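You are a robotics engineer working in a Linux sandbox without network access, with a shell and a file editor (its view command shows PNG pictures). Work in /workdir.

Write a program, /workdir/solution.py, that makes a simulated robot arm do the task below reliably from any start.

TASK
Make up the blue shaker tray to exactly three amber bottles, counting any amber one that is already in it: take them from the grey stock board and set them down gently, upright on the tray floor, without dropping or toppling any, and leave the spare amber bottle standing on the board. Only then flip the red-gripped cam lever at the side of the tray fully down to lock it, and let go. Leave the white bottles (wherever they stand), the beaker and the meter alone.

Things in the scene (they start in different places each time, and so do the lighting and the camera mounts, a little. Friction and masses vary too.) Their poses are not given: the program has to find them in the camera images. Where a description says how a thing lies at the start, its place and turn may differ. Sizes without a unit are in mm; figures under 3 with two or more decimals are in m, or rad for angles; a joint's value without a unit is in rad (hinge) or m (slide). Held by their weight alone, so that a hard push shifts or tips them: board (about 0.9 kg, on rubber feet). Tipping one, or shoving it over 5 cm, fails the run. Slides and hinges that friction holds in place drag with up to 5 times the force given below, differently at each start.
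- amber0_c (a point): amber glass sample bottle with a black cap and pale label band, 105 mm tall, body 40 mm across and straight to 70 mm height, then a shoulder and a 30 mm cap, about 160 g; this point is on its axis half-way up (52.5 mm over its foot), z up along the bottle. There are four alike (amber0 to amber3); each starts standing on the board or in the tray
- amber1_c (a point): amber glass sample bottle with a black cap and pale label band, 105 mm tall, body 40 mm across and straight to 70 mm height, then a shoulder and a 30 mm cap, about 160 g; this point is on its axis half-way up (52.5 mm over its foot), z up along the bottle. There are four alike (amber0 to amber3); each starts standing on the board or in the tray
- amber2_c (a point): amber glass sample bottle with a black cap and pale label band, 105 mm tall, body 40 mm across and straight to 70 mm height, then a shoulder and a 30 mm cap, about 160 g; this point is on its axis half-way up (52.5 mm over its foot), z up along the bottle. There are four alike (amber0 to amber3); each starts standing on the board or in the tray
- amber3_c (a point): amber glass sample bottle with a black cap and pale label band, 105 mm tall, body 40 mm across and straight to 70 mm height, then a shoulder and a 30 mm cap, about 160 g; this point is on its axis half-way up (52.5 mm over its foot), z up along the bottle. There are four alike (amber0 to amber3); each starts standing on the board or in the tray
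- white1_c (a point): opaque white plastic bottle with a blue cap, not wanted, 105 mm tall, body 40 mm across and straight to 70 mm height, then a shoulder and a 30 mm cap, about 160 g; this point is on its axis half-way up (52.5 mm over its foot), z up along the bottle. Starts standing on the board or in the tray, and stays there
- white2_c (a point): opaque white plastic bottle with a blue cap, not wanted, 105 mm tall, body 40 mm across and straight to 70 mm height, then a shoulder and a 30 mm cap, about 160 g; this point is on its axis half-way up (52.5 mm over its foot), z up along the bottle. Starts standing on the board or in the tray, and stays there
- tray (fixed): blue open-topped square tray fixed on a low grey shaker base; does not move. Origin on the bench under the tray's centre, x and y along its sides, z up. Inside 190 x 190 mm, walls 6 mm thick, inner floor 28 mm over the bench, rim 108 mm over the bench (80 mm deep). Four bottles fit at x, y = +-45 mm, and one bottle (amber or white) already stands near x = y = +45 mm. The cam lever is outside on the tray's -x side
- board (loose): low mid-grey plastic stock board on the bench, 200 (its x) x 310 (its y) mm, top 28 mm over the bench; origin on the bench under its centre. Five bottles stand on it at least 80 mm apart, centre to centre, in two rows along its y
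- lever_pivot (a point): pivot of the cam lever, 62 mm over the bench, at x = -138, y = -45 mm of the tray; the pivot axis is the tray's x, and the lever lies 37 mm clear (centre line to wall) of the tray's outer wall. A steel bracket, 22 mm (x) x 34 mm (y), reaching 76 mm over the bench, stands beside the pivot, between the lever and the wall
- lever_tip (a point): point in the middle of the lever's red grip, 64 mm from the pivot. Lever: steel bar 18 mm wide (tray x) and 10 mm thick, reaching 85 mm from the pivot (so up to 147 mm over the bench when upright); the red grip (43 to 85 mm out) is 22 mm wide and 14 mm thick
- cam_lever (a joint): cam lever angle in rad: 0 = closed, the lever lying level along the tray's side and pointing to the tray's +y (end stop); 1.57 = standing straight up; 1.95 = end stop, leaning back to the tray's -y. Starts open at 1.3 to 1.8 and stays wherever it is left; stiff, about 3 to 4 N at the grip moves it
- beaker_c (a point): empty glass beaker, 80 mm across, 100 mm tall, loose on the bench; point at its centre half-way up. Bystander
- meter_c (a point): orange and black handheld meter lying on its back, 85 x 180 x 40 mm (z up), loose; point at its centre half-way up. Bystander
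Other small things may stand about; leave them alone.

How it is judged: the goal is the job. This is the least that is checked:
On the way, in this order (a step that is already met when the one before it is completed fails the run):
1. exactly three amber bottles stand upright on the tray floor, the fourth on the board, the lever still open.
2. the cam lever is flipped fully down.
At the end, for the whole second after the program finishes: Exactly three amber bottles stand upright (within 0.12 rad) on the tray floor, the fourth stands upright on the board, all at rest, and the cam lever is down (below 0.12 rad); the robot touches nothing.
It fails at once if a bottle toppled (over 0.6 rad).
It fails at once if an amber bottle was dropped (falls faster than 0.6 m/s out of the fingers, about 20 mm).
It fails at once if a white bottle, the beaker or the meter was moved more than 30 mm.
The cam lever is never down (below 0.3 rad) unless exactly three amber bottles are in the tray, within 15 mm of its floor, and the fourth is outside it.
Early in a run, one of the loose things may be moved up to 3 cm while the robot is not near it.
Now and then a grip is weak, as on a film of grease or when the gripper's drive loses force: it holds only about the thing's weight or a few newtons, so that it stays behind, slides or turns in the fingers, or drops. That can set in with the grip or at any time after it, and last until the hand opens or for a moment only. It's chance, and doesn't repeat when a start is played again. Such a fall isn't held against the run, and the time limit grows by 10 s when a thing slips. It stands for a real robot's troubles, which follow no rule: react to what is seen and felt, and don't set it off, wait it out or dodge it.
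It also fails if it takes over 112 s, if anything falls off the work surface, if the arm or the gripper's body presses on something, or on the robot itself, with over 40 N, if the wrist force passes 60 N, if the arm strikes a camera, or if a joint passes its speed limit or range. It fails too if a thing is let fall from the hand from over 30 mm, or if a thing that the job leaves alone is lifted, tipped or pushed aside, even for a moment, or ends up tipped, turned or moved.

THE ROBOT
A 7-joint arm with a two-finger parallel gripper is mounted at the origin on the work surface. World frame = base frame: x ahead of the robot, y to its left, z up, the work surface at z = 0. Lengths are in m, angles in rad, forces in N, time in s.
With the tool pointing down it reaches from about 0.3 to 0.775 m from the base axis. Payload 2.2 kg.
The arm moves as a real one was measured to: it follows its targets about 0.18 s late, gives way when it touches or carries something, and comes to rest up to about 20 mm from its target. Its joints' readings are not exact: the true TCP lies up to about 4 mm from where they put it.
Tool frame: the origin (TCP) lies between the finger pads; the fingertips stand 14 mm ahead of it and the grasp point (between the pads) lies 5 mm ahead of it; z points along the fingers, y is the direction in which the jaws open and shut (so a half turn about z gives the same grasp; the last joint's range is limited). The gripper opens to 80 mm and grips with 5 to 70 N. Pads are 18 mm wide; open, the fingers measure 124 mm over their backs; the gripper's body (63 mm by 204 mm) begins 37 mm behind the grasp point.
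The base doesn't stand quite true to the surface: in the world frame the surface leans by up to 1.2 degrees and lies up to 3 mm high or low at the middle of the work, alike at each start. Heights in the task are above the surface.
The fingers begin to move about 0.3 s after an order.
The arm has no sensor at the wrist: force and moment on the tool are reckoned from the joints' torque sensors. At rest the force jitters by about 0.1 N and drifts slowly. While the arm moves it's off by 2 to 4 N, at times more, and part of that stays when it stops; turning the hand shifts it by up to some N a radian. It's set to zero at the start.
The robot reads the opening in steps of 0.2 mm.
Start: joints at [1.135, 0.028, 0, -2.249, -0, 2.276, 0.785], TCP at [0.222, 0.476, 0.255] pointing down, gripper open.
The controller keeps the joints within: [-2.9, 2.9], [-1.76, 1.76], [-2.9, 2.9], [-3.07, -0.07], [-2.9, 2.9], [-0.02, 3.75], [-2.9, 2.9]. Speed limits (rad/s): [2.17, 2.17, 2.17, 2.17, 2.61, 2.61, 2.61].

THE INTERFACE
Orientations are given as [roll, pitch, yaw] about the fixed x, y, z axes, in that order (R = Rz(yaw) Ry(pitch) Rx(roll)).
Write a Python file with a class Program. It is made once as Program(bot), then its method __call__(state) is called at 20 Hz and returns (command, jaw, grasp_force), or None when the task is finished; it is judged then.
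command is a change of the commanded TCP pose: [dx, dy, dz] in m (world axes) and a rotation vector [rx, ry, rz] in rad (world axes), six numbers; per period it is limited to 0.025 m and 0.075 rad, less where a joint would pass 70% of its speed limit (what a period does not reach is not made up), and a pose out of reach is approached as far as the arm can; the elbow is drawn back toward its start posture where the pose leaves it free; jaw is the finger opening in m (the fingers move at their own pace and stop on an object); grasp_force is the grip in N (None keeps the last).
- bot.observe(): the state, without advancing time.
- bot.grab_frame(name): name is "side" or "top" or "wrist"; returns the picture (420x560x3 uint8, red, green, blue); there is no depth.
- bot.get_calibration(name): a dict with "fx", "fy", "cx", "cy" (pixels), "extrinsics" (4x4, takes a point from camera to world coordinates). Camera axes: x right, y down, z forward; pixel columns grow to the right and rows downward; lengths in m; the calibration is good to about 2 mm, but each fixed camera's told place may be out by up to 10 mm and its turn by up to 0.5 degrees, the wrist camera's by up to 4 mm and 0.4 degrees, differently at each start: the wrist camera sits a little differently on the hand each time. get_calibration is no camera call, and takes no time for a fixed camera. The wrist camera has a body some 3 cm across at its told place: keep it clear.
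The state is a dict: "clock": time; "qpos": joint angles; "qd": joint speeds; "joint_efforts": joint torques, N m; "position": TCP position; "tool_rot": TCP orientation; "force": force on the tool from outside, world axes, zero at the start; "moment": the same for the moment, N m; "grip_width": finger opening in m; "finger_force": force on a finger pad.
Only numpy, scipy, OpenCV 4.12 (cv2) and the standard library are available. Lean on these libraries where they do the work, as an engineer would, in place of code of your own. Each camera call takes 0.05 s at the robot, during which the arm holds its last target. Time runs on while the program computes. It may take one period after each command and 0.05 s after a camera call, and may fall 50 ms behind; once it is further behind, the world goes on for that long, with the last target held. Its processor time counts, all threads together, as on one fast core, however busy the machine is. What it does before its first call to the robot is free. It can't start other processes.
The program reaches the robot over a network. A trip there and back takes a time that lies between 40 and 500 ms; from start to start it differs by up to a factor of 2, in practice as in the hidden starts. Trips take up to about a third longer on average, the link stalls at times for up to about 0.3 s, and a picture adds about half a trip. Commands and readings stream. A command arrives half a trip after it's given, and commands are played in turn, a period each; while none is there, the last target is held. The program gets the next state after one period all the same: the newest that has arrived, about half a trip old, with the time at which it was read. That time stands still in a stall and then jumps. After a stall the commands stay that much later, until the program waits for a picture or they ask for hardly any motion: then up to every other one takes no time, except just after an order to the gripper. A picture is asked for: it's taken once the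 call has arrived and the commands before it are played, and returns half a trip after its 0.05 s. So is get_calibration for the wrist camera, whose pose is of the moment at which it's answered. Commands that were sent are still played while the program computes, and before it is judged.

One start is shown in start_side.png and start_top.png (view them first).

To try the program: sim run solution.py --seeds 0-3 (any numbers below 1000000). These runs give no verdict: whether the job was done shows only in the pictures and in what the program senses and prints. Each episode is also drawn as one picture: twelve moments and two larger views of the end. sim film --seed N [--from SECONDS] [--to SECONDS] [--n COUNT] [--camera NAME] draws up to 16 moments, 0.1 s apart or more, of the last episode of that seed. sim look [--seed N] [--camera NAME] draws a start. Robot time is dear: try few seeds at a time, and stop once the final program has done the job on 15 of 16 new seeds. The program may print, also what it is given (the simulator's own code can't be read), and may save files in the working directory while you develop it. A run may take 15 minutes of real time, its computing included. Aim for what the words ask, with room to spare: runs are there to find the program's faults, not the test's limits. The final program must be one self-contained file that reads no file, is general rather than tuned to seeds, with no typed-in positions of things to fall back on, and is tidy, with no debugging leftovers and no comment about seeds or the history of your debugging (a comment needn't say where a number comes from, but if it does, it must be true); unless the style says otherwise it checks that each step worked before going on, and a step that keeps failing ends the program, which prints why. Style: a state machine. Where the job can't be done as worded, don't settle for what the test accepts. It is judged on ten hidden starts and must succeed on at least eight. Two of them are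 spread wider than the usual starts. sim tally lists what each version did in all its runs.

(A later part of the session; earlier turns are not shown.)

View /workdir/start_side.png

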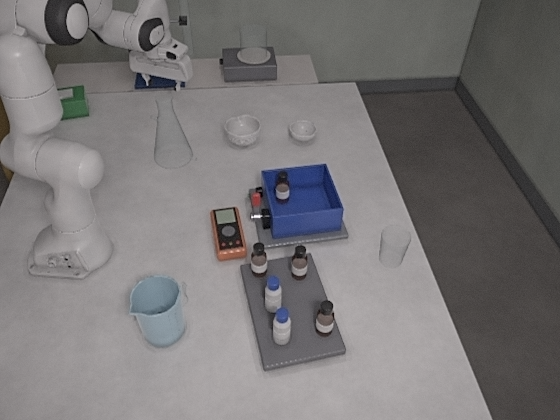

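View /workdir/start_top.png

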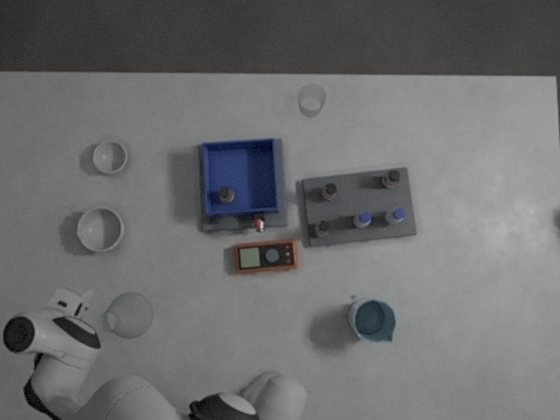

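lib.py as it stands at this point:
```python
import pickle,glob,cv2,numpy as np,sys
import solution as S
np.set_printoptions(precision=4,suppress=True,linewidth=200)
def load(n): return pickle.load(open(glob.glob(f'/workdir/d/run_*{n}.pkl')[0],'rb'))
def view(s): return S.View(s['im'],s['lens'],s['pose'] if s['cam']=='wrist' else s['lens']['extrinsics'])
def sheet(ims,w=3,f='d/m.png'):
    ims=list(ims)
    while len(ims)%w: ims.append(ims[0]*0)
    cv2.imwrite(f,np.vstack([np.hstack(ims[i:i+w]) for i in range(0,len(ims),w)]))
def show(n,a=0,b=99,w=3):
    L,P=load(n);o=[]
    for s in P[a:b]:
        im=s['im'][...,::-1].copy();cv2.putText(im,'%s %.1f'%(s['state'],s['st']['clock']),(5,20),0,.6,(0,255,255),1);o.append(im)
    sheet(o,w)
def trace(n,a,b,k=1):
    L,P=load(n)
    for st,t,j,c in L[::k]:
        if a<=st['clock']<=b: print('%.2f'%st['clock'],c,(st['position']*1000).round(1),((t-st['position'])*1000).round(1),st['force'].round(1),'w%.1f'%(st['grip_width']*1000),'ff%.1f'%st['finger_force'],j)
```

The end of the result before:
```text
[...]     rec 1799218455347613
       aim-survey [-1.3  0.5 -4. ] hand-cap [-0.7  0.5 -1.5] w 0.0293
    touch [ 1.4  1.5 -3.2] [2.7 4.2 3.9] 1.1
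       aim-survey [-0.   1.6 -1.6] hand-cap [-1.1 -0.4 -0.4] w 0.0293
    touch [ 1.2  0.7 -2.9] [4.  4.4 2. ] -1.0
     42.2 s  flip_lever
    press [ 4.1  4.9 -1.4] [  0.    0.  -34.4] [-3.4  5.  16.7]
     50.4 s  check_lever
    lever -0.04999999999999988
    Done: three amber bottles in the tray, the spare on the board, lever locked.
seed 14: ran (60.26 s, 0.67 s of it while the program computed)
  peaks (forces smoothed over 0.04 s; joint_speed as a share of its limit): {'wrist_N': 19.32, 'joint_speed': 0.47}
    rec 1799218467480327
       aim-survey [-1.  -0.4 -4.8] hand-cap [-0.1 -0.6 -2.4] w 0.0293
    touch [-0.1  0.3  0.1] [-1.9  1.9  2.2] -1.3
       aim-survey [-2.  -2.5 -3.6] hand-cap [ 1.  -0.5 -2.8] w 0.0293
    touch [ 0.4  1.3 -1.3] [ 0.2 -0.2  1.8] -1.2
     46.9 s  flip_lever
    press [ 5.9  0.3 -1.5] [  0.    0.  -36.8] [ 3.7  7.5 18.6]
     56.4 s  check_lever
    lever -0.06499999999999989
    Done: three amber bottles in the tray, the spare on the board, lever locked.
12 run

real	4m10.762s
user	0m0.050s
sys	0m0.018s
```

```bash
cd /workdir; python3 -c "
from lib import *
for n,a,b,k in (('928946',20.3,23,2),('586751',18,20,2),('627612',38,40,2),('828597',30,32,2),('766110',50,52,2)): print(n);trace(n,a,b,k)
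"
```

```bash
cd /workdir; grep -A12 "rec .*764561" d/log.txt; grep -A22 "rec .*766110" d/log.txt;python3 -c "
from lib import *
for n,a,b,k in (('764561',12,15,2),('828597',12.3,14.5,1),('766110',15,17.2,1)): print(n);trace(n,a,b,k)
show('766110',2,14)
"
```

View /workdir/d/m.png

```text
928946
20.39 set_down [537.7 166.1 133.4] [  1.1   0.9 -12.9] [0.8 6.7 3.7] w29.3 ff40.0 0.0
20.48 set_down [538.1 166.  133.3] [  0.7   1.  -14.8] [0.9 6.8 4.7] w29.3 ff40.0 0.0
20.59 set_down [538.5 166.  133. ] [  0.3   1.  -16.4] [0.8 6.5 5.2] w29.3 ff40.0 0.0
20.68  [538.8 166.  132.2] [ -0.    1.1 -16.6] [0.6 6.6 5.3] w29.3 ff40.0 0.0
586751
627612
38.06  [510.5 236.2 135.3] [  0.9  -0.5 -15.2] [-3.2  1.4  6.3] w29.3 ff40.0 0.0
828597
30.09 set_down [579.1 135.8 133.6] [  0.4   1.2 -12.4] [-4.5  0.2  5.8] w29.3 ff29.5 0.0
30.19 set_down [579.4 135.8 132.8] [  0.1   1.2 -13.7] [-4.8  0.2  5.7] w29.3 ff29.5 0.0
30.29 set_down [579.5 135.7 131.3] [ -0.    1.3 -14.1] [-4.5 -0.1  5.8] w29.3 ff29.5 0.0
766110
```

```text
    rec 1799218343764561
      0.0 s  locate
      1.4 s  survey_tray
      5.9 s  survey_board
      8.3 s  aim
     10.6 s  grasp
             the fingers did not close on the cap; trying again
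       aim-survey [ 0.6 -1.4 -3.4] hand-cap [-1.1 -1.7 -0.1] w 0.0599
     14.0 s  survey_board
     16.6 s  aim
     18.8 s  grasp
       aim-survey [-0.4 -1.3 -3.3] hand-cap [-0.6  0.5 -0. ] w 0.0293
     21.7 s  carry
    rec 1799218386766110
      0.0 s  locate
      1.3 s  survey_tray
      5.7 s  survey_board
      7.9 s  aim
             the bottle has moved; trying again
     10.1 s  aim
     11.7 s  grasp
       aim-survey [-0.3  1.5  0.3] hand-cap [ 0.1  0.1 -1.8] w 0.0293
     15.9 s  carry
     16.5 s  recover
             the bottle slipped out of the fingers; trying again
     16.7 s  survey_tray
     19.6 s  survey_board
     22.1 s  aim
     24.2 s  grasp
       aim-survey [-5.6 -0.9  7.9] hand-cap [ 0.7  0.5 -3.1] w 0.0291
     27.5 s  carry
     31.6 s  set_down
    touch [0.2 2.4 6.2] [-4.5 -3.3  1.4] -1.9
     33.5 s  release
     34.5 s  survey_tray
     36.8 s  survey_board
764561
12.05 grasp [590.5  86.6 135. ] [ 6.7 -1.8  1.6] [ 2.4 -4.  -0.4] w59.9 ff0.0 0.0
12.16 grasp [590.5  86.5 135. ] [ 6.7 -1.7  1.6] [ 2.6 -4.1 -0.4] w59.9 ff0.0 0.0
12.26 grasp [590.5  86.5 135. ] [ 6.6 -1.7  1.6] [ 2.7 -4.1 -0.5] w59.9 ff0.0 0.0
12.35 grasp [590.5  86.5 135. ] [ 6.6 -1.7  1.6] [ 2.6 -4.1 -0.5] w59.9 ff0.0 0.0
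12.46 grasp [590.5  86.5 135. ] [ 6.7 -1.7  1.6] [ 2.5 -4.1 -0.5] w59.9 ff0.0 0.0
12.56 grasp [590.5  86.5 135. ] [ 6.7 -1.7  1.6] [ 2.5 -4.  -0.4] w59.9 ff0.0 0.0
12.66 grasp [590.5  86.5 135. ] [ 6.6 -1.7  1.6] [ 2.6 -3.9 -0.3] w59.9 ff0.0 0.06
12.76 grasp [590.5  86.4 135. ] [ 6.6 -1.6  1.6] [ 2.7 -3.7 -0.3] w59.9 ff0.0 0.06
12.86 grasp [590.5  86.4 135. ] [ 6.6 -1.6  1.6] [ 2.8 -3.8 -0.3] w54.5 ff0.0 0.06
12.96 grasp [590.5  86.4 135. ] [ 6.6 -1.6  1.6] [ 2.7 -3.7 -0.3] w45.2 ff0.0 0.06
13.06 grasp [590.5  86.3 135. ] [ 6.6 -1.6  1.6] [ 2.7 -3.6 -0.3] w35.2 ff0.0 0.06
13.16 grasp [590.5  86.4 135. ] [ 6.6 -1.6  1.6] [ 2.8 -3.6 -0.6] w29.3 ff40.0 0.06
13.26 grasp [590.5  86.4 135. ] [ 6.6 -1.6  1.6] [ 2.7 -3.6 -0.5] w29.3 ff40.0 0.06
13.36 grasp [590.5  86.4 135. ] [ 6.6 -1.6  1.6] [ 2.7 -3.6 -0.4] w29.3 ff40.0 0.06
13.46 grasp [590.5  86.4 135. ] [ 6.6 -1.6  1.6] [ 2.8 -3.7 -0.1] w34.7 ff0.0 0.06
13.56 grasp [590.5  86.3 135. ] [ 6.6 -1.5  1.6] [ 2.8 -3.7 -0.1] w44.0 ff0.0 0.06
13.66 grasp [590.6  86.2 135. ] [ 6.6 -1.4  1.6] [ 2.7 -3.6 -0. ] w54.0 ff0.0 0.06
13.76 grasp [590.6  86.2 135. ] [ 6.6 -1.4  1.6] [ 2.7 -3.7 -0.1] w59.2 ff0.0 0.06
13.85 grasp [590.6  86.1 135. ] [ 6.6 -1.3  1.6] [ 2.8 -3.6 -0. ] w59.9 ff0.0 0.06
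13.96 survey_board [590.6  86.1 135. ] [ 6.6 -1.3  2.9] [ 2.7 -3.6 -0.1] w59.9 ff0.0 0.06
14.06 survey_board [590.6  86.1 135. ] [ 6.6 -1.3 12.5] [ 2.8 -3.6 -0.2] w59.9 ff0.0 0.06
14.16 survey_board [590.6  86.1 135. ] [ 6.6 -1.3 29.6] [ 2.8 -3.6 -0.2] w59.9 ff0.0 0.06
14.26 survey_board [590.6  86.1 135. ] [ 6.6 -1.3 50.7] [ 2.7 -3.7 -0.2] w59.9 ff0.0 0.06
14.35 survey_board [590.9  86.1 135.3] [ 6.2 -1.3 70.9] [ 2.4 -4.  -0.6] w59.9 ff0.0 0.06
14.46 survey_board [593.5  86.5 138.1] [ 3.2 -1.6 85.7] [ 2.2 -4.2 -2.3] w59.9 ff0.0 0.06
14.56 survey_board [596.3  86.9 146.7] [-2.  -1.4 92.7] [ 1.3 -3.6 -3.1] w59.9 ff0.0 0.06
14.65 survey_board [598.1  87.2 161.7] [-7.8 -0.7 91.7] [-0.3 -2.3 -4.2] w59.9 ff0.0 0.06
14.76 survey_board [599.5  87.4 185.7] [-14.5   0.3  85.6] [ 0.8 -2.4 -1.9] w59.9 ff0.0 0.06
14.86 survey_board [599.6  87.4 208.4] [-20.6   1.8  83.4] [ 0.9 -3.4 -0.6] w59.9 ff0.0 0.06
14.96 survey_board [598.8  86.8 227.9] [-26.   4.  85.] [ 1.4 -3.2 -2.1] w59.9 ff0.0 0.06
828597
12.33 grasp [ 503.2 -207.5  128.9] [ 2.5 -3.3 -1.1] [0.1 0.1 2. ] w59.9 ff0.0 0.0
12.38 grasp [ 503.2 -207.5  128.9] [ 2.5 -3.3 -1.1] [0.2 0.1 2. ] w59.9 ff0.0 0.0
12.43 grasp [ 503.2 -207.5  128.9] [ 2.5 -3.3 -1.1] [0.1 0.2 2.1] w59.9 ff0.0 0.0
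12.48 grasp [ 503.2 -207.4  128.9] [ 2.5 -3.3 -1.1] [0.1 0.3 2.1] w59.9 ff0.0 0.0
12.53 grasp [ 503.2 -207.4  128.8] [ 2.5 -3.4 -1.1] [0.  0.2 2. ] w59.9 ff0.0 0.0
12.58 grasp [ 503.2 -207.4  128.8] [ 2.5 -3.4 -1.1] [0.2 0.1 1.8] w59.9 ff0.0 0.0
12.63 grasp [ 503.3 -207.4  128.8] [ 2.5 -3.4 -1.1] [0.1 0.2 1.8] w58.3 ff0.0 0.0
12.68 grasp [ 503.3 -207.4  128.8] [ 2.5 -3.4 -1.1] [0.1 0.  1.7] w54.5 ff0.0 0.0
12.72 grasp [ 503.3 -207.4  128.8] [ 2.5 -3.4 -1.1] [0.1 0.1 1.7] w50.8 ff0.0 0.0
12.78 grasp [ 503.3 -207.3  128.8] [ 2.4 -3.5 -1.1] [0.1 0.1 1.7] w45.2 ff0.0 0.0
12.83 grasp [ 503.3 -207.3  128.8] [ 2.4 -3.5 -1.1] [0.1 0.  1.8] w40.2 ff0.0 0.0
12.88 grasp [ 503.3 -207.3  128.8] [ 2.4 -3.5 -1.1] [0.1 0.2 1.7] w35.2 ff0.0 0.0
12.93 grasp [ 503.3 -207.3  128.8] [ 2.4 -3.5 -1.1] [0.2 0.1 1.7] w30.2 ff0.1 0.0
12.98 grasp [ 503.3 -207.3  128.8] [ 2.4 -3.5 -1.1] [0.1 0.2 1.5] w29.3 ff40.0 0.0
13.03 grasp [ 503.3 -207.3  128.8] [ 2.4 -3.5 -1. ] [0.1 0.2 1.7] w29.3 ff40.0 0.0
13.08 grasp [ 503.3 -207.3  128.8] [ 2.4 -3.5 -1. ] [0.1 0.3 1.8] w29.3 ff40.0 0.0
13.13 carry [ 503.3 -207.3  128.8] [ 2.4 -3.4  0.2] [0.1 0.4 1.8] w29.3 ff40.0 0.0
13.18 carry [ 503.3 -207.4  128.8] [ 2.4 -3.4  3.9] [0.2 0.3 1.5] w29.7 ff8.1 0.0
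13.23 carry [ 503.3 -207.4  128.8] [ 2.4 -3.4  9.9] [0.1 0.3 1.4] w29.7 ff5.6 0.0
13.28 carry [ 503.3 -207.4  128.8] [ 2.4 -3.4 18. ] [0.  0.3 1.6] w29.7 ff5.3 0.0
13.33 carry [ 503.3 -207.4  128.8] [ 2.4 -3.4 28. ] [0.1 0.3 1.5] w29.7 ff5.3 0.0
13.38 carry [ 503.3 -207.4  128.8] [ 2.4 -3.4 39.3] [0.1 0.1 1.5] w29.7 ff5.3 0.0
13.43 carry [ 503.3 -207.4  128.8] [ 2.4 -3.4 51.7] [0.1 0.2 1.5] w29.7 ff5.3 0.0
13.48 carry [ 503.3 -207.4  128.8] [ 2.4 -3.3 64.7] [0.1 0.2 1.5] w29.7 ff5.3 0.0
13.53 carry [ 503.4 -207.5  129. ] [ 2.3 -3.3 77.6] [-0.2  0.6  0.4] w29.7 ff5.3 0.0
13.58 carry [ 503.9 -207.6  130.1] [ 1.9 -3.2 89.3] [-1.1  0.4 -1. ] w29.7 ff5.3 0.0
13.63 carry [ 504.7 -207.7  132.9] [ 1.  -3.1 98.5] [-1.4 -0.3 -2.2] w29.7 ff5.3 0.0
13.68 carry [ 505.6 -207.8  137.8] [  0.1  -3.  104.3] [-1.1  0.  -3.7] w29.7 ff5.3 0.0
13.73 carry [ 506.6 -207.7  145.2] [ -0.8  -3.  105.9] [-0.9 -0.2 -4.3] w29.3 ff5.3 0.0
13.78 recover [ 507.6 -207.7  155.2] [-1.9 -3.1 95.9] [-1.4  0.8 -3.7] w20.9 ff0.0 0.0
13.83 recover [ 508.7 -207.7  167.5] [-3.  -3.1 83.6] [-2.8  0.6 -3. ] w10.9 ff0.0 0.0
13.88 recover [ 509.7 -207.6  181.4] [-4.  -3.2 69.8] [-1.3  1.  -2.3] w3.9 ff0.0 0.0
13.93 recover [ 510.4 -207.5  196.1] [-4.6 -3.3 55.1] [-1.4  1.3 -1.1] w1.4 ff0.0 0.0
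13.98 survey_tray [ 510.6 -207.3  210.8] [-4.7 -2.3 40.8] [-1.   0.7 -0.8] w0.5 ff0.0 0.06
14.03 survey_tray [ 510.5 -207.   224.7] [-4.   0.8 28.3] [-1.2  0.9  0.3] w0.5 ff0.0 0.06
14.08 survey_tray [ 510.1 -206.8  236.5] [-2.7  6.3 18.6] [-0.6  0.3  2.4] w0.5 ff0.0 0.06
14.13 survey_tray [ 509.4 -206.6  245.1] [-0.7 13.8 13.1] [-0.7 -0.2  2. ] w0.5 ff0.0 0.06
14.18 survey_tray [ 508.6 -206.5  250.4] [ 1.6 23.5 11.6] [-1.   0.9  2.5] w0.5 ff0.0 0.06
14.23 survey_tray [ 508.2 -206.5  252.8] [ 3.9 35.3 13.7] [-1.4  1.3  2.2] w0.5 ff0.0 0.06
14.28 survey_tray [ 508.1 -206.6  253.2] [ 6.2 48.7 18.6] [-0.9  1.2  1.4] w0.5 ff0.0 0.06
14.32 survey_tray [ 508.1 -206.2  252.9] [ 8.6 63.2 24.7] [-1.5  0.7  1.2] w0.5 ff0.0 0.06
14.38 survey_tray [ 508.6 -204.9  252.8] [10.7 77.9 31. ] [-2.3 -0.5  1.7] w0.5 ff0.0 0.06
14.43 survey_tray [ 509.6 -202.4  252.8] [12.5 92.5 37.7] [-2.8 -1.4  1.9] w0.5 ff0.0 0.06
14.48 survey_tray [ 511.3 -198.3  253. ] [ 13.7 106.1  44.4] [-2.9 -2.   1.5] w2.0 ff0.0 0.06
766110
15.00 grasp [596.2 164.5 135.8] [-4.6 -0.7  5.7] [-2.5 -4.  -1.3] w59.9 ff0.0 0.0
15.05 grasp [596.2 164.4 135.7] [-4.6 -0.7  5.8] [-2.6 -3.9 -1.3] w59.9 ff0.0 0.0
15.10 grasp [596.1 164.4 135.6] [-4.5 -0.7  5.9] [-2.5 -3.7 -1.3] w59.9 ff0.0 0.0
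15.15 grasp [596.1 164.4 135.6] [-4.5 -0.7  5.9] [-2.4 -3.7 -1.3] w59.9 ff0.0 0.0
15.20 grasp [596.1 164.4 135.6] [-4.5 -0.6  5.9] [-2.4 -3.8 -1.2] w59.9 ff0.0 0.0
15.25 grasp [596.1 164.4 135.6] [-4.5 -0.6  5.9] [-2.4 -3.8 -1.2] w59.9 ff0.0 0.0
15.30 grasp [596.1 164.4 135.6] [-4.5 -0.6  5.9] [-2.4 -3.8 -1.2] w59.9 ff0.0 0.0
15.35 grasp [596.1 164.4 135.6] [-4.4 -0.6  5.9] [-2.4 -3.8 -1.2] w59.9 ff0.0 0.0
15.40 grasp [596.1 164.4 135.6] [-4.4 -0.6  5.9] [-2.4 -3.8 -1.2] w59.9 ff0.0 0.0
15.45 grasp [596.1 164.4 135.6] [-4.4 -0.6  5.9] [-2.4 -3.7 -1.2] w58.3 ff0.0 0.0
15.50 grasp [596.1 164.4 135.6] [-4.4 -0.7  5.9] [-2.4 -3.8 -1.2] w54.5 ff0.0 0.0
15.55 grasp [596.1 164.4 135.6] [-4.4 -0.7  5.9] [-2.4 -3.8 -1.2] w49.9 ff0.0 0.0
15.60 grasp [596.1 164.4 135.6] [-4.4 -0.7  5.9] [-2.4 -3.8 -1.2] w45.2 ff0.0 0.0
15.65 grasp [596.1 164.4 135.6] [-4.4 -0.7  5.9] [-2.4 -3.8 -1.2] w40.2 ff0.0 0.0
15.70 grasp [596.1 164.4 135.6] [-4.4 -0.7  5.9] [-2.4 -3.8 -1.3] w35.2 ff0.0 0.0
15.75 grasp [596.1 164.4 135.6] [-4.4 -0.7  5.9] [-2.4 -4.5 -0.7] w30.2 ff0.5 0.0
15.80 grasp [596.  164.4 135.6] [-4.4 -0.7  5.9] [-2.4 -3.8 -1.2] w29.3 ff40.0 0.0
15.85 grasp [596.1 164.4 135.6] [-4.4 -0.7  5.9] [-2.3 -3.6 -1.2] w29.3 ff40.0 0.0
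15.90 carry [596.  164.4 135.6] [-4.4 -0.7  7.1] [-2.3 -3.7 -1.2] w29.3 ff40.0 0.0
15.95 carry [596.  164.4 135.6] [-4.4 -0.7 10.8] [-2.4 -3.6 -1.2] w29.3 ff40.0 0.0
16.00 carry [596.  164.6 135.7] [-4.4 -0.8 16.8] [-2.4 -3.5 -0.8] w29.7 ff11.8 0.0
16.05 carry [596.  164.7 135.7] [-4.4 -1.  24.8] [-2.6 -3.9 -1. ] w29.7 ff8.7 0.0
16.10 carry [596.  164.8 135.7] [-4.4 -1.  34.7] [-2.6 -3.9 -1. ] w29.7 ff8.4 0.0
16.15 carry [596.  164.8 135.7] [-4.4 -1.  45.9] [-2.7 -3.9 -1.1] w29.7 ff8.3 0.0
16.20 carry [596.  164.8 135.8] [-4.4 -1.1 58. ] [-2.7 -3.7 -1.8] w29.7 ff8.3 0.0
16.25 carry [596.1 164.9 136.1] [-4.4 -1.2 70.4] [-3.  -3.7 -2.4] w29.7 ff8.3 0.0
16.30 carry [596.4 165.  137.2] [-4.8 -1.3 81.9] [-3.6 -3.8 -3.3] w29.7 ff8.3 0.0
16.35 carry [597.1 165.2 139.7] [-5.5 -1.4 91.6] [-3.6 -4.3 -3.4] w29.7 ff8.3 0.0
16.40 carry [597.8 165.2 143.9] [-6.2 -1.5 98.6] [-3.4 -4.6 -3.5] w29.5 ff8.3 0.0
16.45 carry [598.  165.1 150.2] [ -6.3  -1.3 102.2] [-3.3 -2.8 -4.6] w29.3 ff8.3 0.0
16.50 recover [597.8 164.9 158.6] [-6.1 -1.1 93.8] [-3.5 -3.8 -4.4] w22.0 ff0.0 0.0
16.55 recover [597.4 164.7 169.3] [-5.7 -0.9 83. ] [-3.2 -5.1 -4.8] w12.0 ff0.0 0.0
16.60 recover [596.9 164.5 182. ] [-5.3 -0.8 70.4] [-2.9 -4.6 -5.3] w4.3 ff0.0 0.0
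16.65 recover [596.4 164.5 195.9] [-4.8 -0.7 56.5] [-3.  -3.4 -3.8] w1.6 ff0.0 0.0
16.70 survey_tray [595.9 164.4 210.3] [-4.4 -1.5 42.3] [-2.9 -3.  -2.3] w0.5 ff0.0 0.06
16.75 survey_tray [595.3 164.4 224.3] [-4.4 -3.8 28.9] [-3.1 -3.6 -2.1] w0.5 ff0.0 0.06
16.80 survey_tray [594.6 164.4 236.6] [-4.6 -7.8 17.5] [-3.2 -4.  -0.6] w0.5 ff0.0 0.06
16.85 survey_tray [593.8 164.3 245.8] [ -5.1 -13.2   9.6] [-2.6 -2.9 -0.5] w0.5 ff0.0 0.06
16.90 survey_tray [593.1 164.2 251.5] [ -6.  -20.    5.6] [-2.2 -3.7 -1. ] w0.5 ff0.0 0.06
16.95 survey_tray [592.7 164.1 254.2] [ -7.6 -28.4   4.9] [-2.2 -3.5 -0.9] w0.5 ff0.0 0.06
17.00 survey_tray [592.7 164.  254.6] [ -9.8 -38.1   6.8] [-1.9 -3.3 -2. ] w0.5 ff0.0 0.06
17.05 survey_tray [592.7 163.5 254.1] [-12.4 -48.7  10.1] [-2.1 -2.9 -2.2] w0.5 ff0.0 0.06
17.10 survey_tray [592.7 162.3 253.5] [-15.3 -59.9  13.6] [-2.2 -2.8 -1.8] w0.5 ff0.0 0.06
17.15 survey_tray [592.8 160.2 253. ] [-18.6 -71.4  17.5] [-2.3 -2.6 -1.5] w0.5 ff0.0 0.06
17.20 survey_tray [593.  157.1 252.3] [-22.2 -82.8  21.6] [-2.6 -1.1 -2. ] w2.0 ff0.0 0.06
```

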